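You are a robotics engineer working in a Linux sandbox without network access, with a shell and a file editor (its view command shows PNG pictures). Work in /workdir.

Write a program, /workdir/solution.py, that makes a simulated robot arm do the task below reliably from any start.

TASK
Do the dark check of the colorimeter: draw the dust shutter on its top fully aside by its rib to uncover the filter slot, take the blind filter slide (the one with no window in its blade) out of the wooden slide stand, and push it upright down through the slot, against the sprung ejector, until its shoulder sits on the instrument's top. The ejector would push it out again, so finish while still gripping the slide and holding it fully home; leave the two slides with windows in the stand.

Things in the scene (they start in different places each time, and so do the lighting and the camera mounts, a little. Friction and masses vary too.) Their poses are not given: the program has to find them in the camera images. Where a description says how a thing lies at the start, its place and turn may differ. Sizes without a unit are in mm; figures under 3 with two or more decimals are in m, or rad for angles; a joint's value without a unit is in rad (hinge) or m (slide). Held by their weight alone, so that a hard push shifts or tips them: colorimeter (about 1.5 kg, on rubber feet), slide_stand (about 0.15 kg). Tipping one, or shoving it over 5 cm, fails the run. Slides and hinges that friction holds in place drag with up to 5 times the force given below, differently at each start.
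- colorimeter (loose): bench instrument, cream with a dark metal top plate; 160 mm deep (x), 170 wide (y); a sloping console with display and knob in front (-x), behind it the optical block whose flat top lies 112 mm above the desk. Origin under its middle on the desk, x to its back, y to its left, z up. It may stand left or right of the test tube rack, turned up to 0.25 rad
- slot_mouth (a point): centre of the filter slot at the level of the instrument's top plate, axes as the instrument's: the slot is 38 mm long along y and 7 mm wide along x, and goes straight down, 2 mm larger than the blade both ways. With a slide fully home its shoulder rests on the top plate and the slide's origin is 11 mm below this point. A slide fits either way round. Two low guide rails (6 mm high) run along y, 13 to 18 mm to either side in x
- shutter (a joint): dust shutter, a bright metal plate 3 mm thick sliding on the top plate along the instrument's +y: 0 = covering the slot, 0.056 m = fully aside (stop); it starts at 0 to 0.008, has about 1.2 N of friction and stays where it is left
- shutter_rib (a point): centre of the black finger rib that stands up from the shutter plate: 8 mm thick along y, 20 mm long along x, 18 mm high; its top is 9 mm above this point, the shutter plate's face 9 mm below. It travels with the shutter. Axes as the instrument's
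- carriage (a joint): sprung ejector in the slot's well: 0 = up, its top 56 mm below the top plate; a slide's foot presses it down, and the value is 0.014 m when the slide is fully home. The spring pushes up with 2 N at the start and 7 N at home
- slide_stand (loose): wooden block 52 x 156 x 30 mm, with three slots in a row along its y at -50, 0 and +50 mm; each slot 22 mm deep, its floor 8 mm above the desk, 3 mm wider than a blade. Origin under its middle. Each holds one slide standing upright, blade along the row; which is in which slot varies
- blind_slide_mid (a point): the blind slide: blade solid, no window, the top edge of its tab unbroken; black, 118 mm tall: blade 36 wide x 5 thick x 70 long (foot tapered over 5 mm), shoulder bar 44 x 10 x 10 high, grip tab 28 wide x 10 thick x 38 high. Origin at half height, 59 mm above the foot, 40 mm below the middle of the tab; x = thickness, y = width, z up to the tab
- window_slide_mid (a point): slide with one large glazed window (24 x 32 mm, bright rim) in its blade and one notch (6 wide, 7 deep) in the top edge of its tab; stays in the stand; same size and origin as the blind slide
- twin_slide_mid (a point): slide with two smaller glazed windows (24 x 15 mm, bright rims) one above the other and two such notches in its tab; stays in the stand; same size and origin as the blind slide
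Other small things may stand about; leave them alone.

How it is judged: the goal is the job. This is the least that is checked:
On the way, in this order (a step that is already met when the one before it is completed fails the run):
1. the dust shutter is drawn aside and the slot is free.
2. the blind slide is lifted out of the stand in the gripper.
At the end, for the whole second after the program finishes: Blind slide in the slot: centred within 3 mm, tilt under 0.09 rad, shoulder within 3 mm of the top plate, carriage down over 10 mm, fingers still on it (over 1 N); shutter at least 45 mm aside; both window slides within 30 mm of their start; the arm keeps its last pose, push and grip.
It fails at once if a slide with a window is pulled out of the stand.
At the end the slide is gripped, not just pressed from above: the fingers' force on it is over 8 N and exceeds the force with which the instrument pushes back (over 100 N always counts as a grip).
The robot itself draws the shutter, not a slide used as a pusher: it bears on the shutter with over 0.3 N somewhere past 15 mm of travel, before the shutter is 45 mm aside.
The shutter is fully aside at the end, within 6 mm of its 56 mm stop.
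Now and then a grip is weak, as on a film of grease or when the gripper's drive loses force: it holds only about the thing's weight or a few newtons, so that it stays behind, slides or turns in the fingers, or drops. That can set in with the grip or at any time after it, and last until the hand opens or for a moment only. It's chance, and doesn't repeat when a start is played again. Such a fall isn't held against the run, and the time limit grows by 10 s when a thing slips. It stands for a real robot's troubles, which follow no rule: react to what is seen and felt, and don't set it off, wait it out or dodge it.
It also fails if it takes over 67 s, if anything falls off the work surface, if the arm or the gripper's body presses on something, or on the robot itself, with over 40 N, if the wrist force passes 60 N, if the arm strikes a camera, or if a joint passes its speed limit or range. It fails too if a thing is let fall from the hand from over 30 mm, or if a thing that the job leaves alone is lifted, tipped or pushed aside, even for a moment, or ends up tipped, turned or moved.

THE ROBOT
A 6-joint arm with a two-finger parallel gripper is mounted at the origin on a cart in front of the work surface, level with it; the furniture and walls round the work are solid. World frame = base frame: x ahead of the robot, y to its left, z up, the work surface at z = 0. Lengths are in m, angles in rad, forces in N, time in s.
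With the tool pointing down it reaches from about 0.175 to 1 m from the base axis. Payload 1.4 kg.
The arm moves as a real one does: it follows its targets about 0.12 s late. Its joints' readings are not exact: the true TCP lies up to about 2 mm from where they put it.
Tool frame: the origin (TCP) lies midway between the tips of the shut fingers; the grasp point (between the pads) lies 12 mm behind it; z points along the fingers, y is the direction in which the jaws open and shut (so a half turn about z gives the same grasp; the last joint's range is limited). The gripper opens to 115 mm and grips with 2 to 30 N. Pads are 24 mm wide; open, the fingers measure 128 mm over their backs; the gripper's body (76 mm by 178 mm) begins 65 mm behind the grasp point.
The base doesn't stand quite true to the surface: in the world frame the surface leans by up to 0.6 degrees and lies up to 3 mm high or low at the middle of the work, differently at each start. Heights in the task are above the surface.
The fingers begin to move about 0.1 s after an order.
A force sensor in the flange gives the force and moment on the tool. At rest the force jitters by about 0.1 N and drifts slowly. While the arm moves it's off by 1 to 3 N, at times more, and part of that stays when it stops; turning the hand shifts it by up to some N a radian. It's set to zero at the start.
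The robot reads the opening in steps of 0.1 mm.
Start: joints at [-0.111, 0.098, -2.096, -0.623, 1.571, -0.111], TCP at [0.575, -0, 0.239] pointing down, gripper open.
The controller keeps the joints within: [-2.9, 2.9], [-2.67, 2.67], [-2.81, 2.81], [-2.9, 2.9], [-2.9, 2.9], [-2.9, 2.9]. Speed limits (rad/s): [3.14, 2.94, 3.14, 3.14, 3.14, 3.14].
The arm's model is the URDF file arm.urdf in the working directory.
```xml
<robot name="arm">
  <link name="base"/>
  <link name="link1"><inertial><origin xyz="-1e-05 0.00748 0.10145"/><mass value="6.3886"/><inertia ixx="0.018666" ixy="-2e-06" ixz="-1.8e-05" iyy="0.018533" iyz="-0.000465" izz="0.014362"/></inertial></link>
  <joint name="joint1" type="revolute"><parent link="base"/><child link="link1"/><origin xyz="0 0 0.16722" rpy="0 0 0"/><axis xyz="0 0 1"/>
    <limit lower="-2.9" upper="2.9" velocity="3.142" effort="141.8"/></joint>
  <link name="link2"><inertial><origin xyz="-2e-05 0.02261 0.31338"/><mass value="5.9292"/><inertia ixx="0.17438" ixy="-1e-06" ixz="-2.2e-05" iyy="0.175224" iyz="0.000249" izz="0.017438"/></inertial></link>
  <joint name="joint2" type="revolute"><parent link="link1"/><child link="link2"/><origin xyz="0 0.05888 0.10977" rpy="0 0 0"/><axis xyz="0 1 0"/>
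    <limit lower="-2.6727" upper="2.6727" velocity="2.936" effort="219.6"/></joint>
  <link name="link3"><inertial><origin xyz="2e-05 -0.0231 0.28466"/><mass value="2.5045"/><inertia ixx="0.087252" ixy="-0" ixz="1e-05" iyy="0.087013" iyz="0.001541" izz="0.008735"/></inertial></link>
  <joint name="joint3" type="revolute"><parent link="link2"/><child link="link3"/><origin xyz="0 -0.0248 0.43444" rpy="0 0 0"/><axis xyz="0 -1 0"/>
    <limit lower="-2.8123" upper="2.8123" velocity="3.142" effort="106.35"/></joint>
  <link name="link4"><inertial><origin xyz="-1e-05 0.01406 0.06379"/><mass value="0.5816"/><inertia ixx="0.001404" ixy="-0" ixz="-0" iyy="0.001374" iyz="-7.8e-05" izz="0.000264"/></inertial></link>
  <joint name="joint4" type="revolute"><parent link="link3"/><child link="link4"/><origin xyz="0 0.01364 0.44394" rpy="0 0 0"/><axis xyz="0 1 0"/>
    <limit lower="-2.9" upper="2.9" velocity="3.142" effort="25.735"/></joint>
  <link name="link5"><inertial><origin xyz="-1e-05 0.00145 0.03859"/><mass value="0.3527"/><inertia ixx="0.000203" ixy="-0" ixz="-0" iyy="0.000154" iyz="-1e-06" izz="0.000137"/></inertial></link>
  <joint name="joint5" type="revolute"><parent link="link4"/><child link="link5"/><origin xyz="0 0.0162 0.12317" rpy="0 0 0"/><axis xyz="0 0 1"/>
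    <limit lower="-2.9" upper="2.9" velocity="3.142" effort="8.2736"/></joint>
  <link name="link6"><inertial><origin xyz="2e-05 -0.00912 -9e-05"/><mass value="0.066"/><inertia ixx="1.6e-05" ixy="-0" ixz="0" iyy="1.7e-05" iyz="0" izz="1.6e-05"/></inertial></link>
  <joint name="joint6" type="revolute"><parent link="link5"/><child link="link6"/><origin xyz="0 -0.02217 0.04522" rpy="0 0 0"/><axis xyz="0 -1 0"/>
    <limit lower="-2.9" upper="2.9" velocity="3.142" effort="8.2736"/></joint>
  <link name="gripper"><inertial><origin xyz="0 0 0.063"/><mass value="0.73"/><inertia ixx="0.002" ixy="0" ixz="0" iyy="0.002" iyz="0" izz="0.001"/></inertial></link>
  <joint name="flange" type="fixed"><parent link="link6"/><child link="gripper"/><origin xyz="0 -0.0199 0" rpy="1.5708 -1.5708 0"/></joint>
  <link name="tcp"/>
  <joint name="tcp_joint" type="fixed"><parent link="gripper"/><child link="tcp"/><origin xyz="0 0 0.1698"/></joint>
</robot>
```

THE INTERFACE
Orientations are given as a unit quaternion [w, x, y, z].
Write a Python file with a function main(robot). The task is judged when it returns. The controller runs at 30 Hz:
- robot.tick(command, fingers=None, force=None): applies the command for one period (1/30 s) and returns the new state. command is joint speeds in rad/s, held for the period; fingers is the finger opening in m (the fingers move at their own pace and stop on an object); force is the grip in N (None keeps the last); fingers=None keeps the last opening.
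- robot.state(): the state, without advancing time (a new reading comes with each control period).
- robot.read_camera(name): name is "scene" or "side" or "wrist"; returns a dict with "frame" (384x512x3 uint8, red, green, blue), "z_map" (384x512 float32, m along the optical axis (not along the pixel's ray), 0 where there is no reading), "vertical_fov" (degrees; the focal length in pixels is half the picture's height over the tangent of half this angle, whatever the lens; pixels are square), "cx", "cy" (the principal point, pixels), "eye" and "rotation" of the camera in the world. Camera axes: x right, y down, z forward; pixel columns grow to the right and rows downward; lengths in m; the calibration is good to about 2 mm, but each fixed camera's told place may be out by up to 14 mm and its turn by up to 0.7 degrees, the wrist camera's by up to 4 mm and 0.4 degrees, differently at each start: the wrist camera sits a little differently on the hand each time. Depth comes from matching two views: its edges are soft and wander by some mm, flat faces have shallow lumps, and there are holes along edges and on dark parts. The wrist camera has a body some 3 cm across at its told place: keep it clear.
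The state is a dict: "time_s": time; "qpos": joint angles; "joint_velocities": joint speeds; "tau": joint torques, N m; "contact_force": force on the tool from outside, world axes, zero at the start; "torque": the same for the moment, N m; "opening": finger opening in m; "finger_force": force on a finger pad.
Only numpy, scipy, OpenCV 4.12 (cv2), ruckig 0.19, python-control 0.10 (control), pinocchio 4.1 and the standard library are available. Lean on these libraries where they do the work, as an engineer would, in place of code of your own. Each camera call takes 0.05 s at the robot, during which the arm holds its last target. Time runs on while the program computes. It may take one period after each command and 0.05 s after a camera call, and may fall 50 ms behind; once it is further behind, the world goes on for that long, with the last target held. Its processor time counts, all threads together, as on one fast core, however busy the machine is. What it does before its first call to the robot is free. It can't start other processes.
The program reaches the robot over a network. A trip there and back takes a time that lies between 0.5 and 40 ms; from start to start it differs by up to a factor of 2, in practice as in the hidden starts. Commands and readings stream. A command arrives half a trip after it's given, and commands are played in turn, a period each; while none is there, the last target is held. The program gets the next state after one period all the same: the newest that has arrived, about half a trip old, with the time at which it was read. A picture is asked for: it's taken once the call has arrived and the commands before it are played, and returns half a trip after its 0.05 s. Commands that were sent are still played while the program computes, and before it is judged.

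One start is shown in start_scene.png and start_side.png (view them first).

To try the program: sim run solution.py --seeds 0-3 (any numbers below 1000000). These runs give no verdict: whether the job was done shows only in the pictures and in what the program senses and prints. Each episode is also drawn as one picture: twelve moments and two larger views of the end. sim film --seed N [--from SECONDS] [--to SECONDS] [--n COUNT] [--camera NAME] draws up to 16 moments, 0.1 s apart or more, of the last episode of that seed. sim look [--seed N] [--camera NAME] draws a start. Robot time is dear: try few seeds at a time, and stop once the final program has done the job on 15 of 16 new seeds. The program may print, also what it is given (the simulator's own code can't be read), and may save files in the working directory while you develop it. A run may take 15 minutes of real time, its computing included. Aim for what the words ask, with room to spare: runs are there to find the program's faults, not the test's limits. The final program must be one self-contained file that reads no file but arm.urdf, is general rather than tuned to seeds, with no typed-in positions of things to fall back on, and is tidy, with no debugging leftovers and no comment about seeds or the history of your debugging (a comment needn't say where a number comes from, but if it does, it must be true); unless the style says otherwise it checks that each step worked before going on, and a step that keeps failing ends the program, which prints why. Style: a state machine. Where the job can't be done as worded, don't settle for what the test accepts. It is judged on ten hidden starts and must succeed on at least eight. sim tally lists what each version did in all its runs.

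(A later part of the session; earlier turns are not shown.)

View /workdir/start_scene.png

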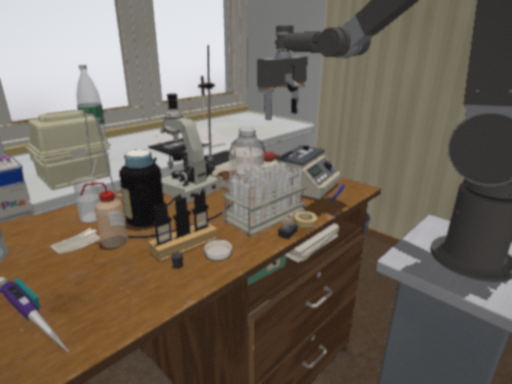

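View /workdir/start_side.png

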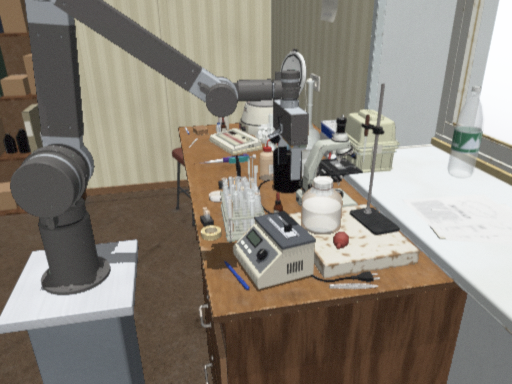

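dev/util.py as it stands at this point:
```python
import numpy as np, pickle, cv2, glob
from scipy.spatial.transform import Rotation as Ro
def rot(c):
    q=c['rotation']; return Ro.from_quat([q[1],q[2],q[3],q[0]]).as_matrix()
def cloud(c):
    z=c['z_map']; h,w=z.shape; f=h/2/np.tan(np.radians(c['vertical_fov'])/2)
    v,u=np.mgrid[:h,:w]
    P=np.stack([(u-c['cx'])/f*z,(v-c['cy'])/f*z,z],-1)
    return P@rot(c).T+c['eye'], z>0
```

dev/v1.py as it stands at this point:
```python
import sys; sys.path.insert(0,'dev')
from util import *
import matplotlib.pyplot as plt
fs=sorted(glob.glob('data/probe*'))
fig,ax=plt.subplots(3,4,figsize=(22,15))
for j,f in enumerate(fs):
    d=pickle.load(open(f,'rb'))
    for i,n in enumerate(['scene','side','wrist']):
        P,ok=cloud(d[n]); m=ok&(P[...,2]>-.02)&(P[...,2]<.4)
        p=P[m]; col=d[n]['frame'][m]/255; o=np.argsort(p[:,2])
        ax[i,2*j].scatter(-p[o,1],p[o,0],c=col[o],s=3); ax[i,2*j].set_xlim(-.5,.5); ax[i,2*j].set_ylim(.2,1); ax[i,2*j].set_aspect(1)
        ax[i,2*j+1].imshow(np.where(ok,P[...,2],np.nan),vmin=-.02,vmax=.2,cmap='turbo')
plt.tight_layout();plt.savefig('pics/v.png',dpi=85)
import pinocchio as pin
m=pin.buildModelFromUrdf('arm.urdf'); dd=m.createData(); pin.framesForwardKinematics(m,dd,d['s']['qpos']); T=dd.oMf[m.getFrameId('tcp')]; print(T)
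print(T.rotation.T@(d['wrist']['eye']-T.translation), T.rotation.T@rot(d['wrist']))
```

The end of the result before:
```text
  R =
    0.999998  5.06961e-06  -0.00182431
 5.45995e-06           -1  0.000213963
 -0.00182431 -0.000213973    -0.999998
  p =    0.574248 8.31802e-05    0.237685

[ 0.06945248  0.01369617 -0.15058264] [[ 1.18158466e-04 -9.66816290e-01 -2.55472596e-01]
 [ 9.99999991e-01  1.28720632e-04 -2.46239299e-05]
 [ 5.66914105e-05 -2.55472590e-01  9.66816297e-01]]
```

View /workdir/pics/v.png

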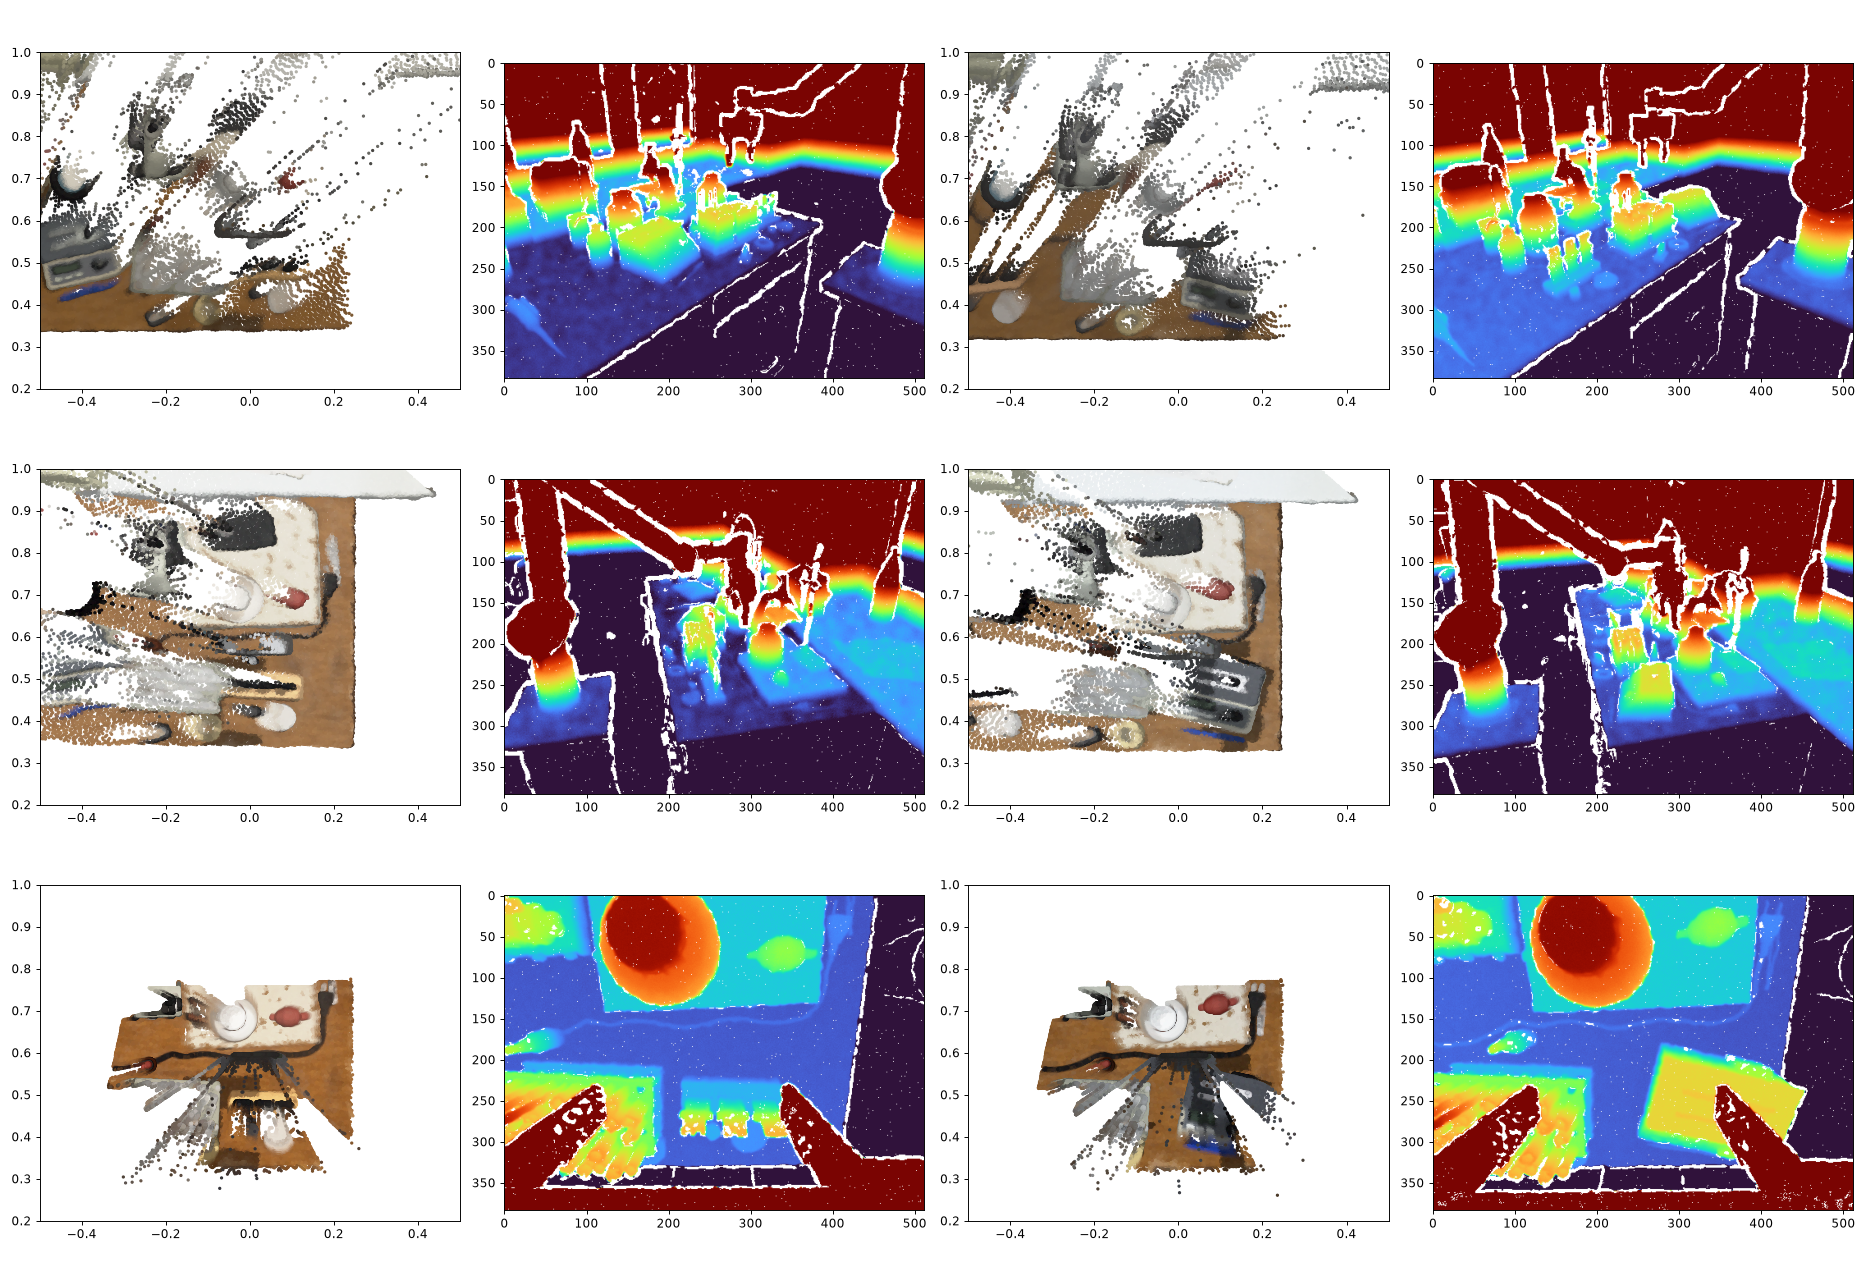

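```bash
cd /workdir; cat > dev/motion.py <<'E'
import numpy as np, pinocchio as pin, ruckig
from scipy.spatial.transform import Rotation
DT=1/30
def tool_rot(yaw,pitch=0.):
    return Rotation.from_euler('ZY',[yaw,-pitch]).as_matrix()@np.diag([1.,-1,-1])
class Arm:
    def __init__(s,robot):
        s.m=pin.buildModelFromUrdf('arm.urdf'); s.d=s.m.createData(); s.f=s.m.getFrameId('tcp')
        s.r=robot; s.s=robot.state(); s.q=s.s['qpos'].copy(); s.log=[]
    def fk(s,q):
        pin.framesForwardKinematics(s.m,s.d,q); return s.d.oMf[s.f].copy()
    def ik(s,p,R,q):
        q=q.copy()
        for _ in range(30):
            T=s.fk(q); e=np.r_[p-T.translation,pin.log3(R@T.rotation.T)]
            if np.abs(e).max()<1e-6: break
            J=pin.computeFrameJacobian(s.m,s.d,q,s.f,pin.LOCAL_WORLD_ALIGNED)
            q+=np.linalg.solve(J,e)
        return q
    def step(s,q,**k):
        s.s=s.r.tick((q-s.q)/DT,**k); s.q=q.copy(); s.log.append((s.s,q.copy()))
    def wait(s,t,**k):
        for _ in range(round(t/DT)): s.step(s.q,**k)
    def move(s,p,R,v=.4,w=1.8):
        T=s.fk(s.q); dp=np.array(p)-T.translation; dr=pin.log3(R@T.rotation.T)
        L=max(np.linalg.norm(dp)/v,np.linalg.norm(dr)/w,1e-3)
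        i=ruckig.InputParameter(1); i.current_position=[0]; i.target_position=[L]; i.max_velocity=[1]; i.max_acceleration=[3]; i.max_jerk=[20]
        tr=ruckig.Trajectory(1); ruckig.Ruckig(1).calculate(i,tr)
        for t in np.arange(DT,tr.duration+DT,DT):
            a=tr.at_time(min(t,tr.duration))[0][0]/L
            s.step(s.ik(T.translation+a*dp,pin.exp3(a*dr)@T.rotation,s.q))
E
cat > dev/collect.py <<'E'
import sys; sys.path.insert(0,'/workdir/dev')
from motion import *
import pickle
def main(robot):
    a=Arm(robot); out=[]
    def snap(tag):
        a.wait(.5); c=robot.read_camera('wrist'); c['tag']=tag; c['q']=a.s['qpos']; c['qc']=a.q; out.append(c)
    w=robot.read_camera('wrist'); right=np.median(w['z_map'][230:260,280:330])<.33 and w['frame'][205:225,290:340].mean()<110 and np.median(w['z_map'][205:225,290:340])<.33
    print(right)
    col,st=((.49,-.12),(.48,.40)) if right else ((.53,.42),(.49,-.04))
    a.move([.42,.15,.42],tool_rot(0,.45)); snap('survey')
    a.move([col[0]-.03,col[1],.25],tool_rot(0,.26)); snap('col0')
    a.move([col[0],col[1],.24],tool_rot(np.pi/2)); snap('col90')
    a.move([col[0],col[1],.18],tool_rot(np.pi/2)); snap('col90l')
    a.move([col[0],col[1],.18],tool_rot(0)); snap('col0l')
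    a.move([col[0],col[1],.18],tool_rot(-np.pi/2)); snap('col-90l')
    a.move([col[0],col[1],.26],tool_rot(0))
    a.move([st[0]-.08,st[1],.24],tool_rot(0,.7)); snap('stfront')
    a.move([st[0],st[1],.22],tool_rot(0)); snap('st0')
    a.move([st[0],st[1],.2],tool_rot(np.pi/2)); snap('st90')
    a.wait(1,fingers=0.01); snap('closed')
    pickle.dump((out,a.log),open('data/col_%d.pkl'%right,'wb'))
E
sim run dev/collect.py --seeds 0-1
cat > dev/v2.py <<'E'
import sys; sys.path.insert(0,'dev')
from util import *
out,log=pickle.load(open(sys.argv[1],'rb'))
ims=[]
for c in out:
    P,ok=cloud(c); h=cv2.applyColorMap(np.clip((P[...,2]+.02)/.2*255,0,255).astype(np.uint8),cv2.COLORMAP_TURBO); h[~ok]=255
    ims.append(np.hstack([c['frame'][...,::-1],h]))
if len(ims)%2: ims.append(ims[0]*0)
cv2.imwrite(sys.argv[2],np.vstack([np.hstack(ims[i:i+2]) for i in range(0,len(ims),2)]))
E
python dev/v2.py data/col_0.pkl pics/a.png; python dev/v2.py data/col_1.pkl pics/b.png
```

```text
seed 0: ran (20.57 s)
  peaks (forces smoothed over 0.04 s; joint_speed as a share of its limit): {'wrist_N': 1.1, 'joint_speed': 0.6}
  printed:
    True
seed 1: ran (20.49 s)
  peaks (forces smoothed over 0.04 s; joint_speed as a share of its limit): {'wrist_N': 1.91, 'joint_speed': 0.79}
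  printed:
    False
seed 0 drawn, picture: /workdir/pics/film_4_0.png
seed 1 drawn, picture: /workdir/pics/film_4_1.png
2 run
```

View /workdir/pics/a.png

View /workdir/pics/b.png

View /workdir/pics/film_4_1.png

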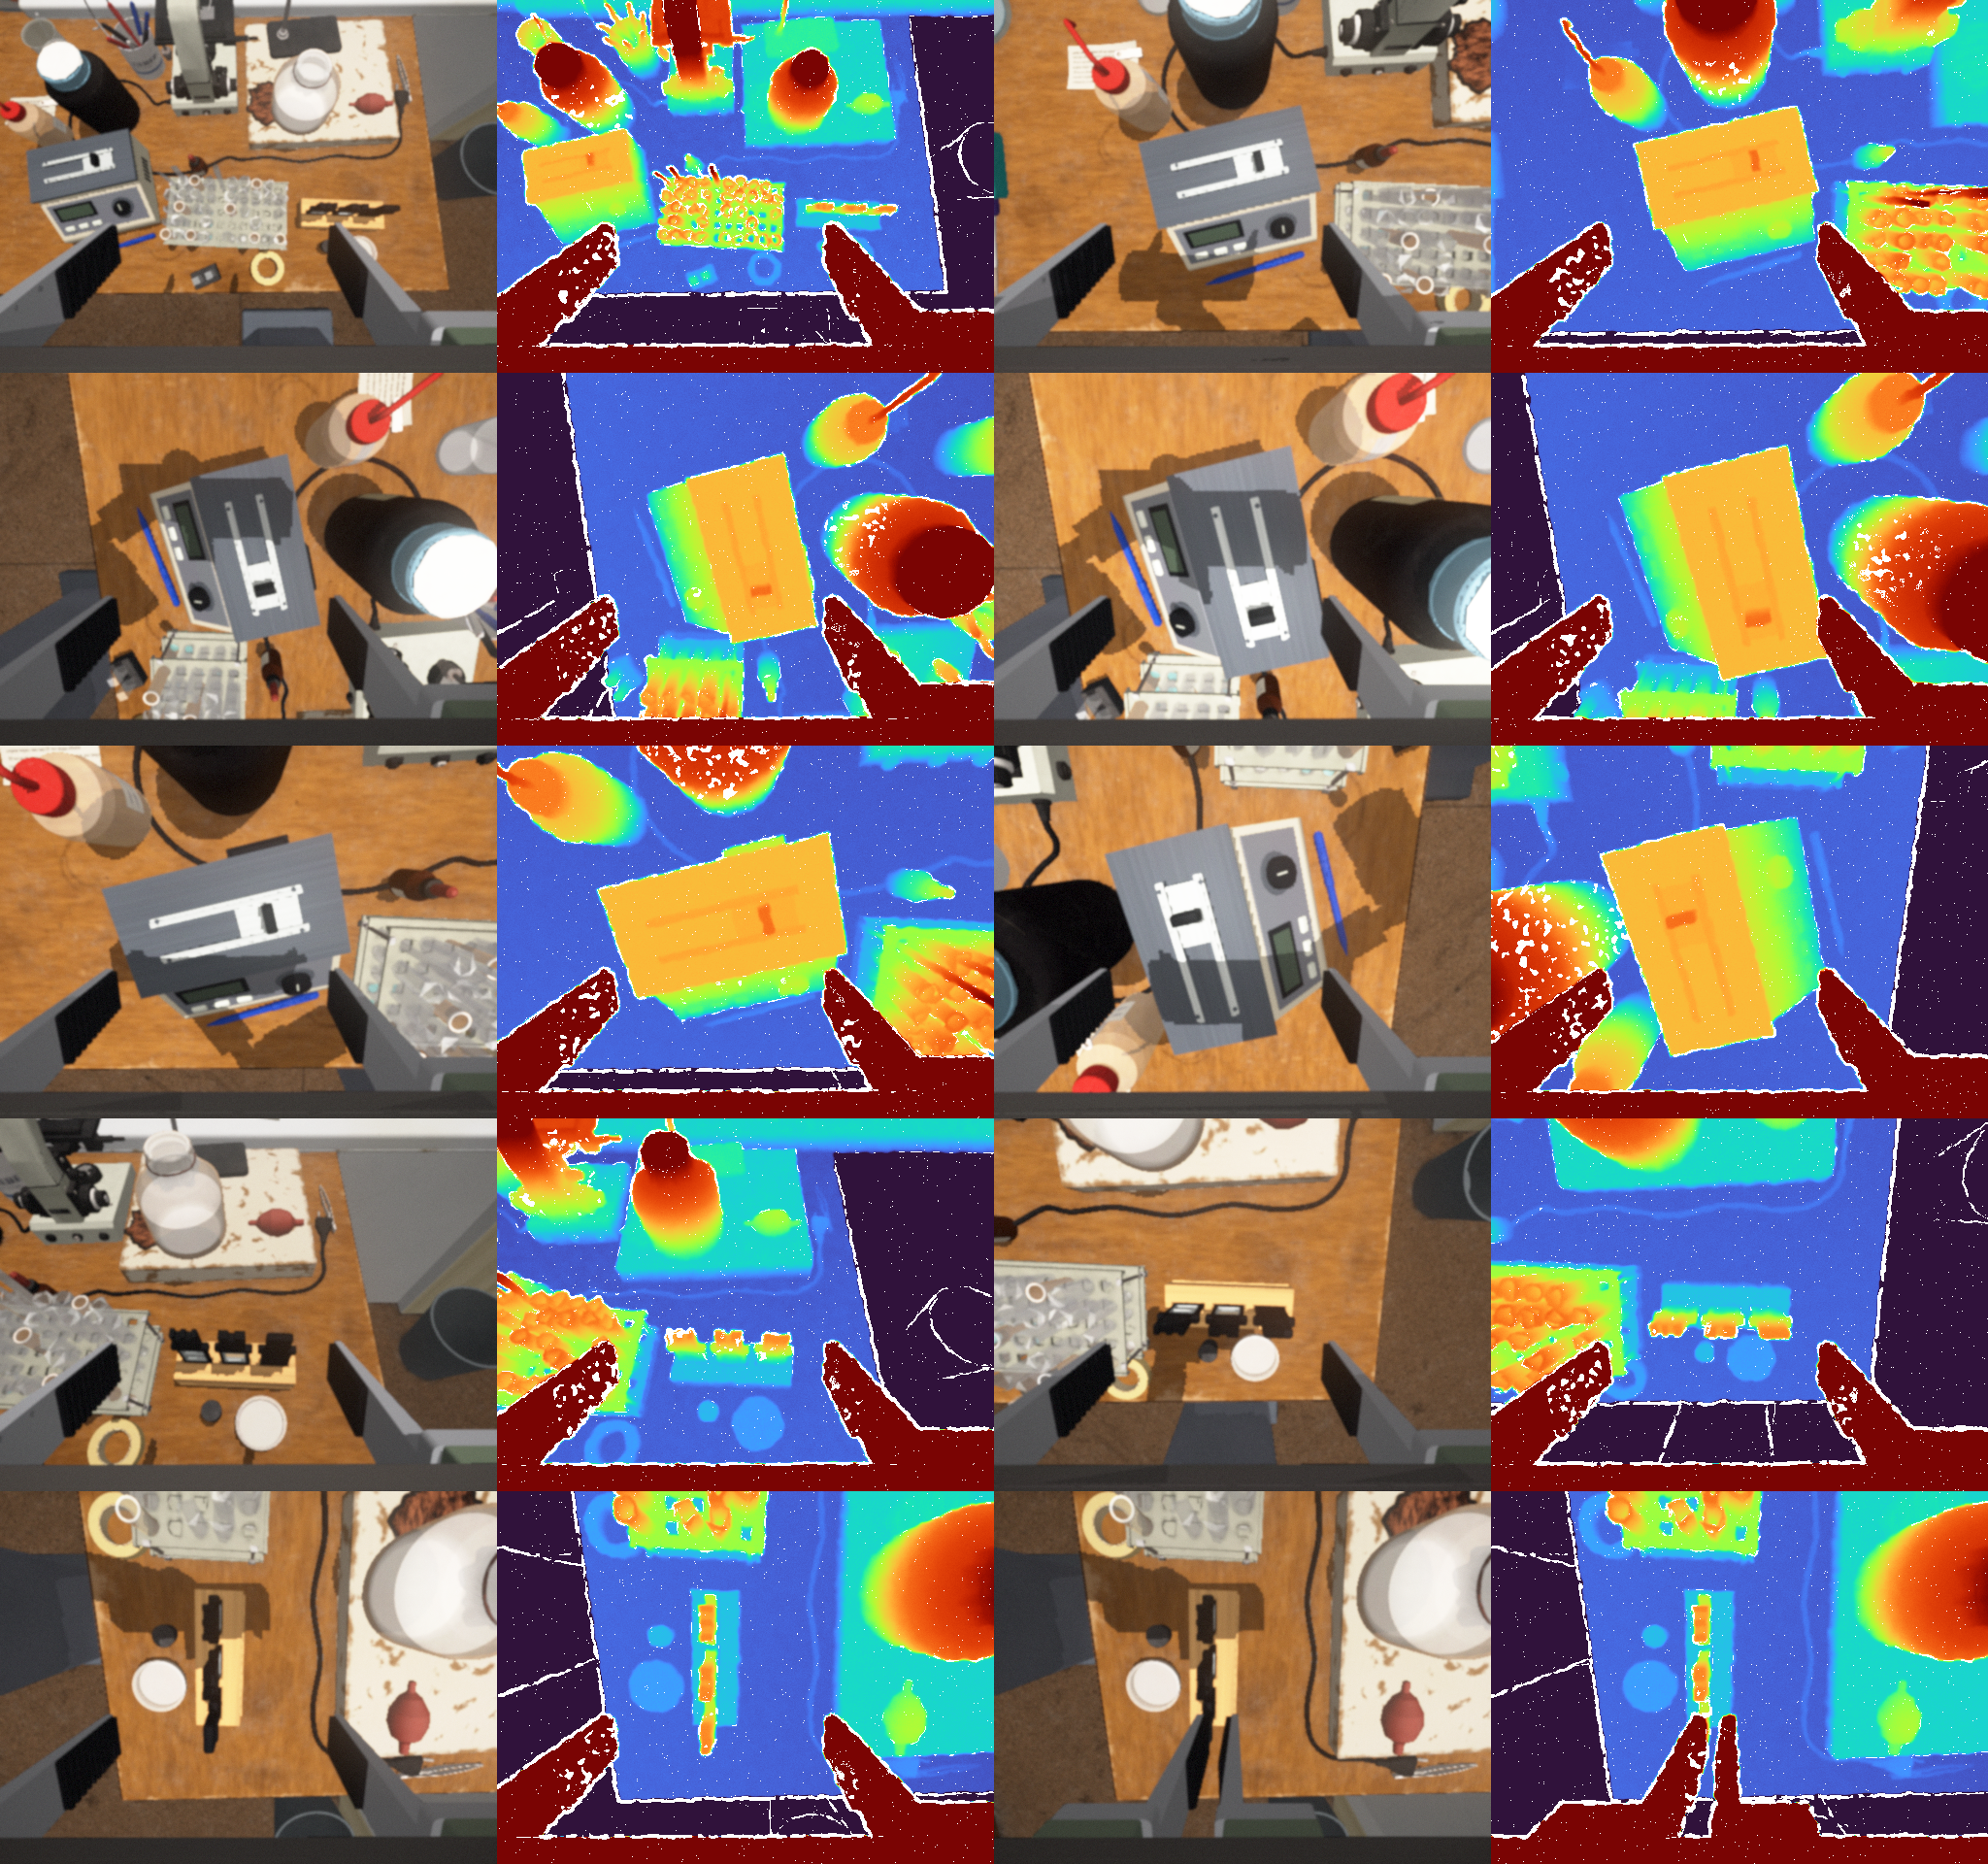

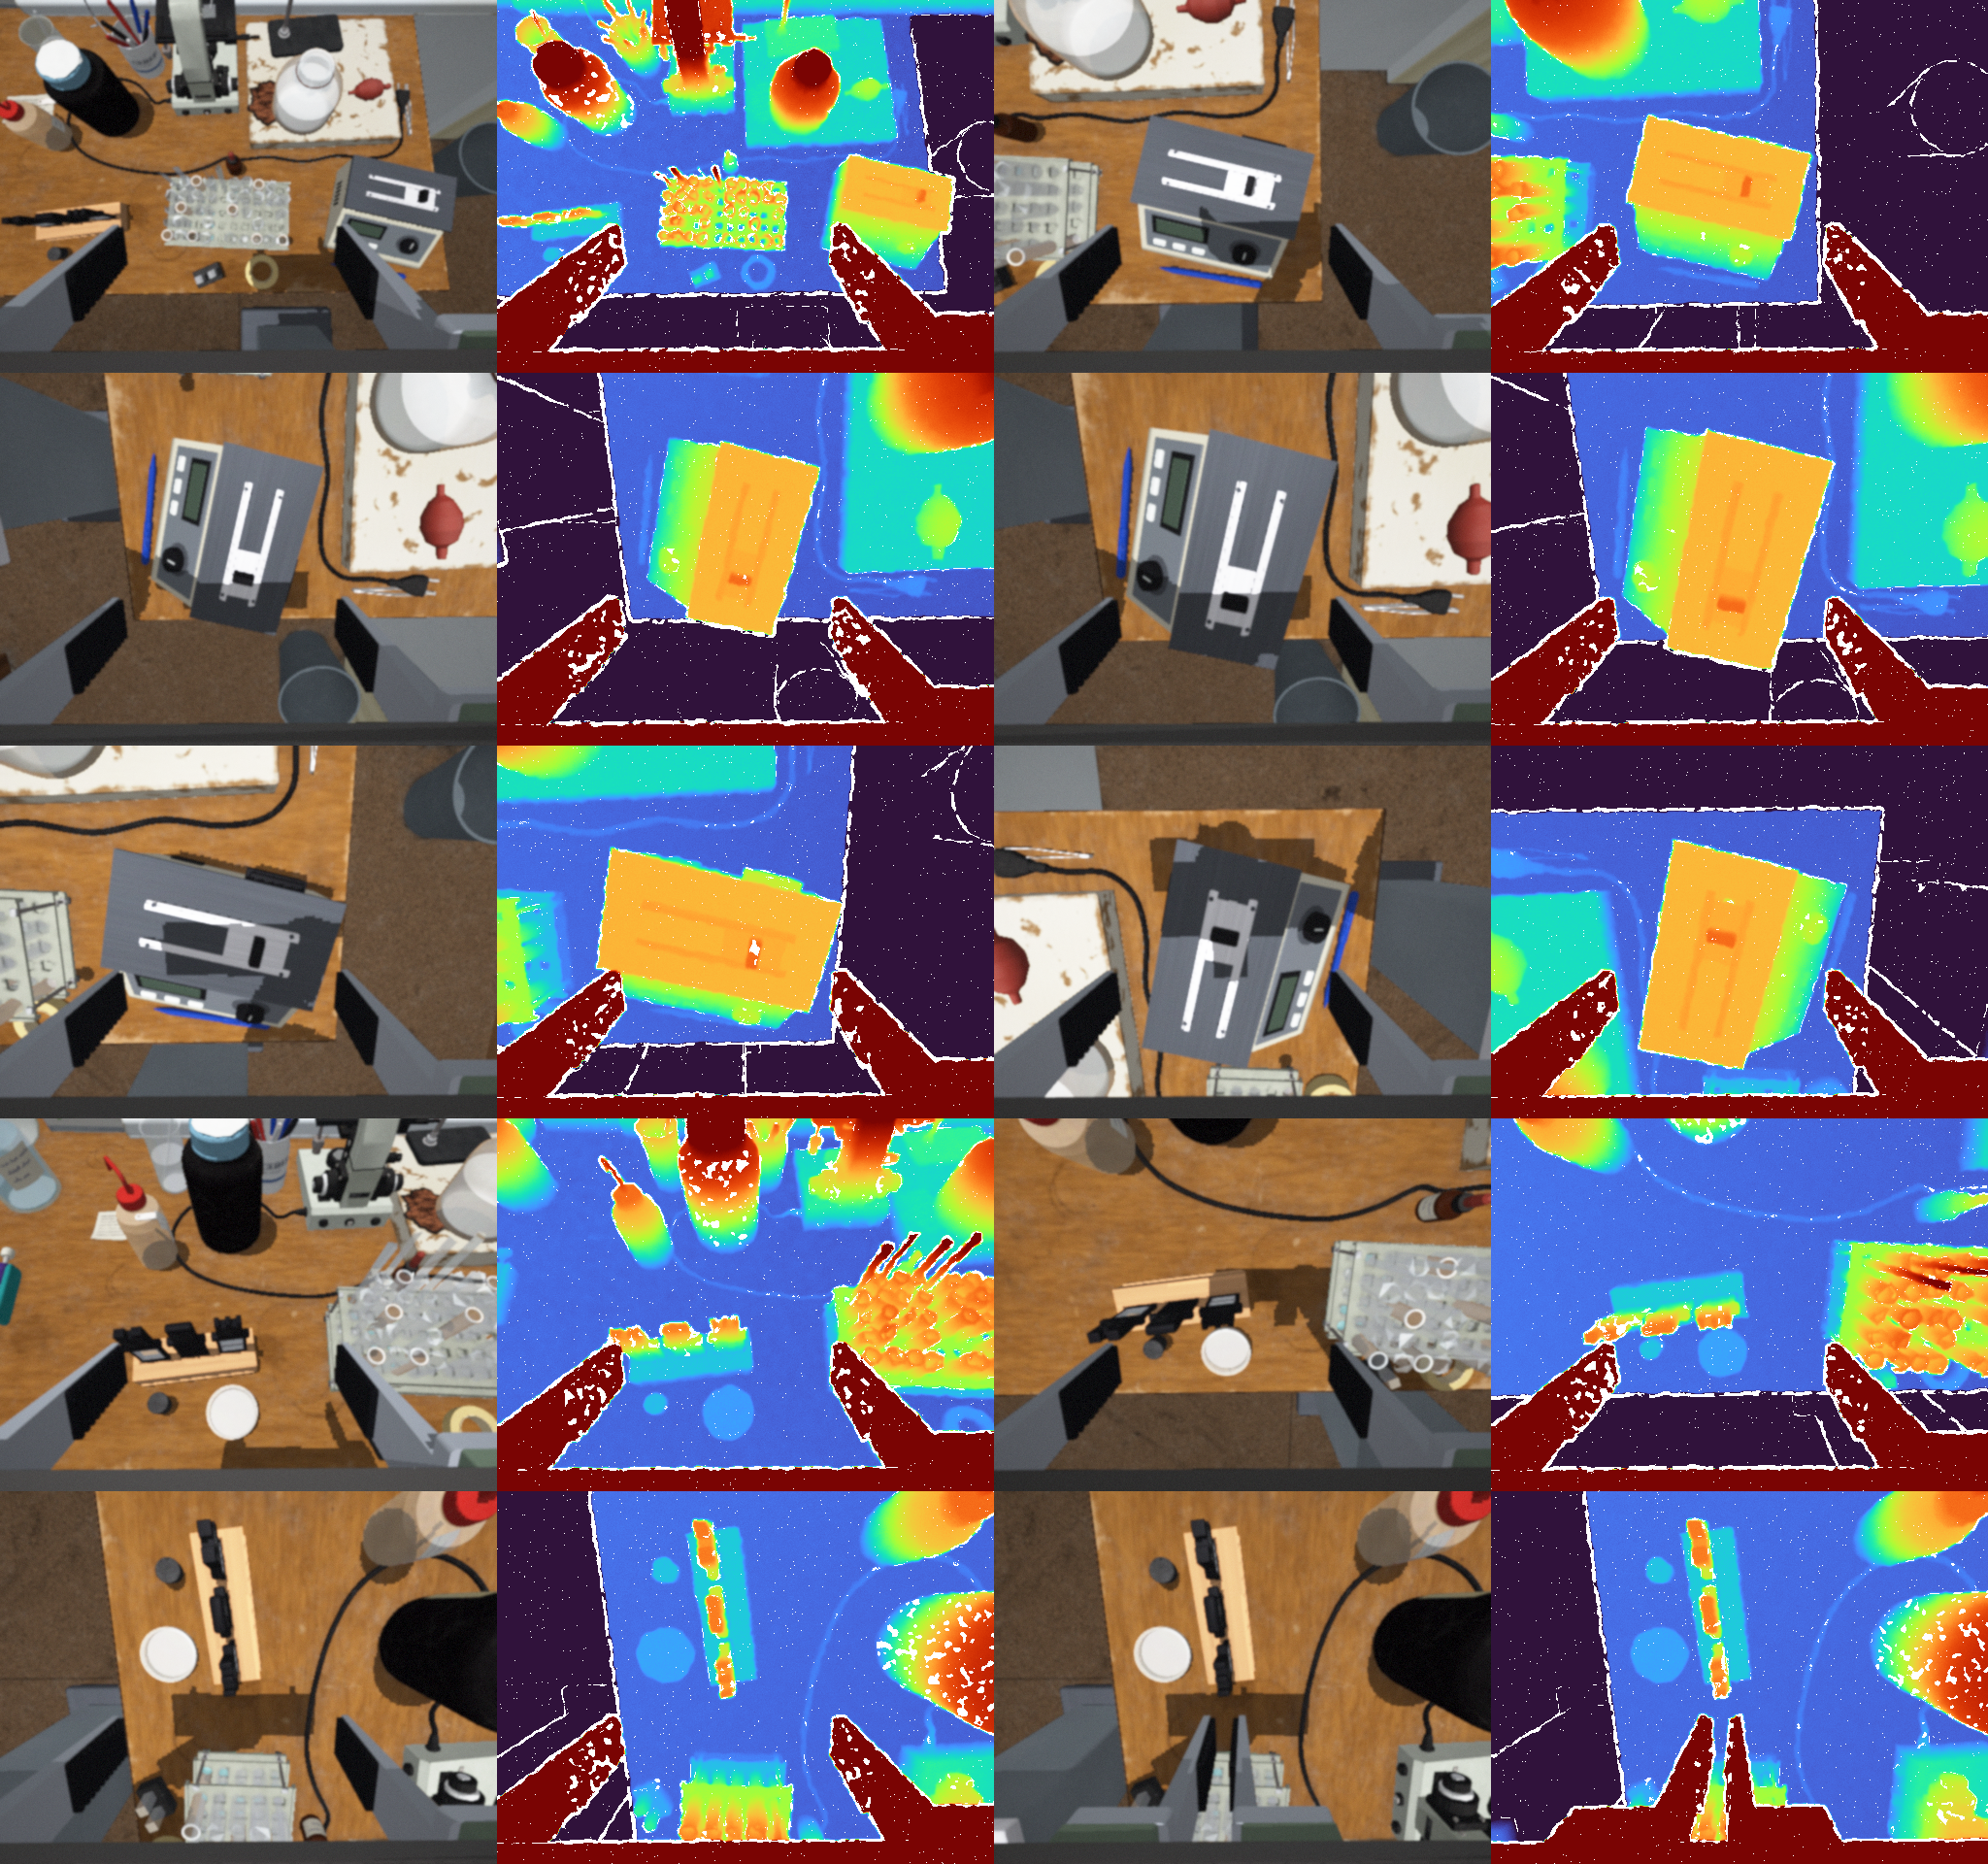

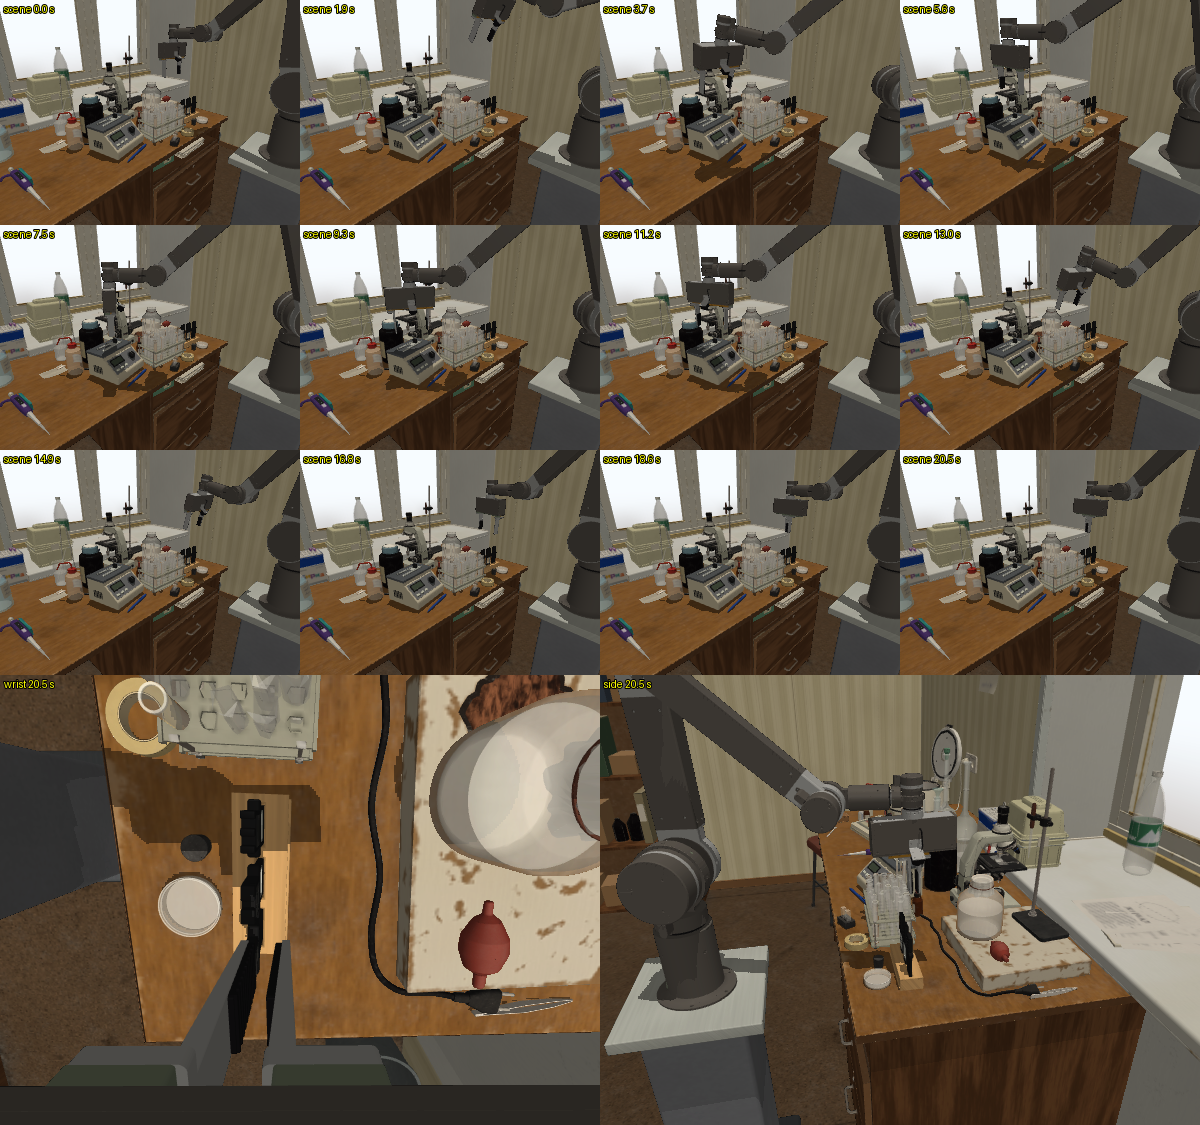

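```bash
cd /workdir; cat > dev/v3.py <<'E'
import sys; sys.path.insert(0,'dev')
from util import *
from motion import *
import matplotlib.pyplot as plt
from scipy import ndimage
def ortho(c,o,ex,ey,X,Y):
    P=o+X[...,None]*ex+Y[...,None]*ey
    p=(P-c['eye'])@rot(c); f=192/np.tan(np.radians(c['vertical_fov'])/2)
    return cv2.remap(c['frame'],(p[...,0]/p[...,2]*f+c['cx']).astype('f4'),(p[...,1]/p[...,2]*f+c['cy']).astype('f4'),cv2.INTER_CUBIC)
fig,ax=plt.subplots(4,4,figsize=(22,17))
for k in (0,1):
    out,log=pickle.load(open(f'data/col_{k}.pkl','rb'))
    for i,c in enumerate(out[:6]):
        P,ok=cloud(c); m=ok&(abs(P[...,2]-.112)<.008)
        m=ndimage.binary_opening(ndimage.binary_closing(m),iterations=3)
        l,n=ndimage.label(m); m=(l==1+np.argmax(np.bincount(l.ravel())[1:]))&ok
        p=P[m]; A=np.c_[p[:,:2]-p[:,:2].mean(0),np.ones(len(p))]; w=np.ones(len(p),bool)
        for _ in range(5):
            co=np.linalg.lstsq(A[w],p[w,2],rcond=None)[0]; r=p[:,2]-A@co; w=abs(r)<.001
        r_=cv2.minAreaRect((p[w,:2]*1000).astype('f4'))
        print(k,c['tag'],co.round(4),r[w].std().round(5),np.round(r_[0],1),np.round(r_[1],1),round(r_[2],2))
        if i==1: o=np.r_[np.array(r_[0])/1000,co[2]+.006]; a=np.radians((r_[2]+45)%90-45)
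        if i>=3:
            ex=np.array([np.cos(a),np.sin(a),0]); ey=np.array([-np.sin(a),np.cos(a),0])
            X,Y=np.meshgrid(np.linspace(.06,-.06,481),np.linspace(.1,-.1,801),indexing='ij')
            ax[2*k,i-3].imshow(ortho(c,o,ex,ey,X,Y),extent=[100,-100,-60,60]); ax[2*k,i-3].grid(alpha=.4)
            q=(P-o)[ok]; ax[2*k+1,i-3].scatter(q@ey*1e3,q@ex*1e3,c=q[:,2]*1e3+6,vmin=-3,vmax=10,s=6); ax[2*k+1,i-3].axis([100,-100,-60,60]); ax[2*k+1,i-3].set_aspect(1)
    P,ok=cloud(out[0]); p=P[ok&(P[...,2]<.35)]; p=p[np.argsort(p[:,2])]
    s=ax[2*k,3].scatter(p[:,1],p[:,0],c=p[:,2],vmin=0.1,vmax=.3,cmap='turbo',s=3); ax[2*k,3].axis([.6,-.3,.3,.9]); plt.colorbar(s); ax[2*k,3].grid()
    ax[2*k+1,3].plot([s['time_s'] for s,_ in log],[s['contact_force'] for s,_ in log])
    class R: 
        def state(s): return log[0][0]
    A=Arm(R())
    for c in out: print(c['tag'],((A.fk(c['q']).translation-A.fk(c['qc']).translation)*1e3).round(2), (c['q']-c['qc']).round(4))
plt.tight_layout();plt.savefig('pics/v.png',dpi=90)
E
python dev/v3.py
```

View /workdir/pics/v.png

```text
0 survey [-0.0082 -0.0015  0.1142] 0.00053 [548.  422.2] [ 89.4 172.4] 13.59
0 col0 [-0.0086 -0.0009  0.1138] 0.00051 [551.2 425.1] [ 89.3 170.3] 13.38
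0 col90 [-0.0116 -0.0019  0.114 ] 0.00051 [550.3 421.7] [ 90.5 170.4] 13.6
0 col90l [-0.0113 -0.0014  0.1137] 0.0005 [551.1 421.7] [ 91.7 171.6] 13.57
0 col0l [-0.0092  0.0005  0.1137] 0.0005 [552.5 425. ] [ 91.1 171.9] 12.94
0 col-90l [-0.0066 -0.0013  0.1137] 0.00049 [555.6 423. ] [ 91.  171.7] 12.9
survey [ 0.7  -0.07 -0.3 ] [-0.0006  0.0025  0.001  -0.0006  0.     -0.    ]
col0 [0.36 0.3  2.22] [ 0.0001 -0.0026  0.0007 -0.0006 -0.0001  0.    ]
col90 [0.56 0.43 0.56] [ 0.0001  0.0004  0.0013 -0.0007  0.0001  0.    ]
col90l [0.87 0.56 1.63] [ 0.     -0.001   0.0017 -0.0004 -0.      0.    ]
col0l [0.79 0.51 0.97] [ 0.     -0.0001  0.0017 -0.0005 -0.     -0.    ]
col-90l [0.8  0.52 0.96] [ 0.     -0.      0.0017 -0.0005 -0.      0.    ]
stfront [ 6.52 -2.04  6.93] [ 0.0013 -0.0013  0.0148 -0.0004 -0.0001 -0.    ]
st0 [ 6.5  -1.55  7.78] [-0.0003 -0.0017  0.0132 -0.0008  0.0001 -0.0001]
st90 [ 7.38 -1.59  7.52] [-0.     -0.0002  0.0147 -0.0003 -0.      0.    ]
closed [ 7.33 -1.58  7.34] [-0.      0.0001  0.0146 -0.0005 -0.      0.    ]
1 survey [-0.0005  0.0065  0.1134] 0.00053 [ 501.9 -107.1] [171.5  89.5] 77.5
1 col0 [-0.0013  0.0098  0.1145] 0.00051 [ 500.7 -108.6] [171.4  90.1] 76.6
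1 col90 [-0.0063  0.0057  0.1149] 0.00051 [ 503.5 -109.2] [171.4  91. ] 76.81
1 col90l [-0.0069  0.0059  0.1149] 0.0005 [ 503.9 -109.6] [172.4  90.7] 76.68
1 col0l [-0.0011  0.0114  0.115 ] 0.0005 [ 501.3 -109.5] [172.9  91.6] 76.59
1 col-90l [0.0042 0.0056 0.1149] 0.00049 [ 501.9 -106.3] [172.2  91.5] 76.31
survey [ 0.7  -0.07 -0.32] [-0.0006  0.0025  0.0009 -0.0006  0.      0.    ]
col0 [ 0.7  -0.09  2.08] [ 0.0005 -0.0027  0.0013 -0.0004 -0.      0.    ]
col90 [ 0.81 -0.2   0.66] [ 0.0002  0.0005  0.0016 -0.0006  0.0001 -0.    ]
col90l [ 1.1  -0.33  1.8 ] [ 0.0002 -0.0018  0.0017 -0.0003 -0.     -0.    ]
col0l [ 0.96 -0.29  0.9 ] [ 0.0002 -0.      0.0017 -0.0005 -0.     -0.    ]
col-90l [ 0.82 -0.34  0.79] [-0.     -0.      0.0015 -0.0005 -0.      0.    ]
stfront [0.63 0.17 1.89] [-0.0006 -0.0024  0.001  -0.0005  0.     -0.    ]
st0 [0.13 0.12 0.39] [ 0.0001 -0.0004  0.     -0.0007 -0.0001  0.0001]
st90 [0.68 0.53 0.95] [ 0.0001 -0.0001  0.0016 -0.0003 -0.     -0.    ]
closed [0.64 0.51 0.83] [ 0.0001 -0.      0.0015 -0.0005  0.     -0.    ]
```

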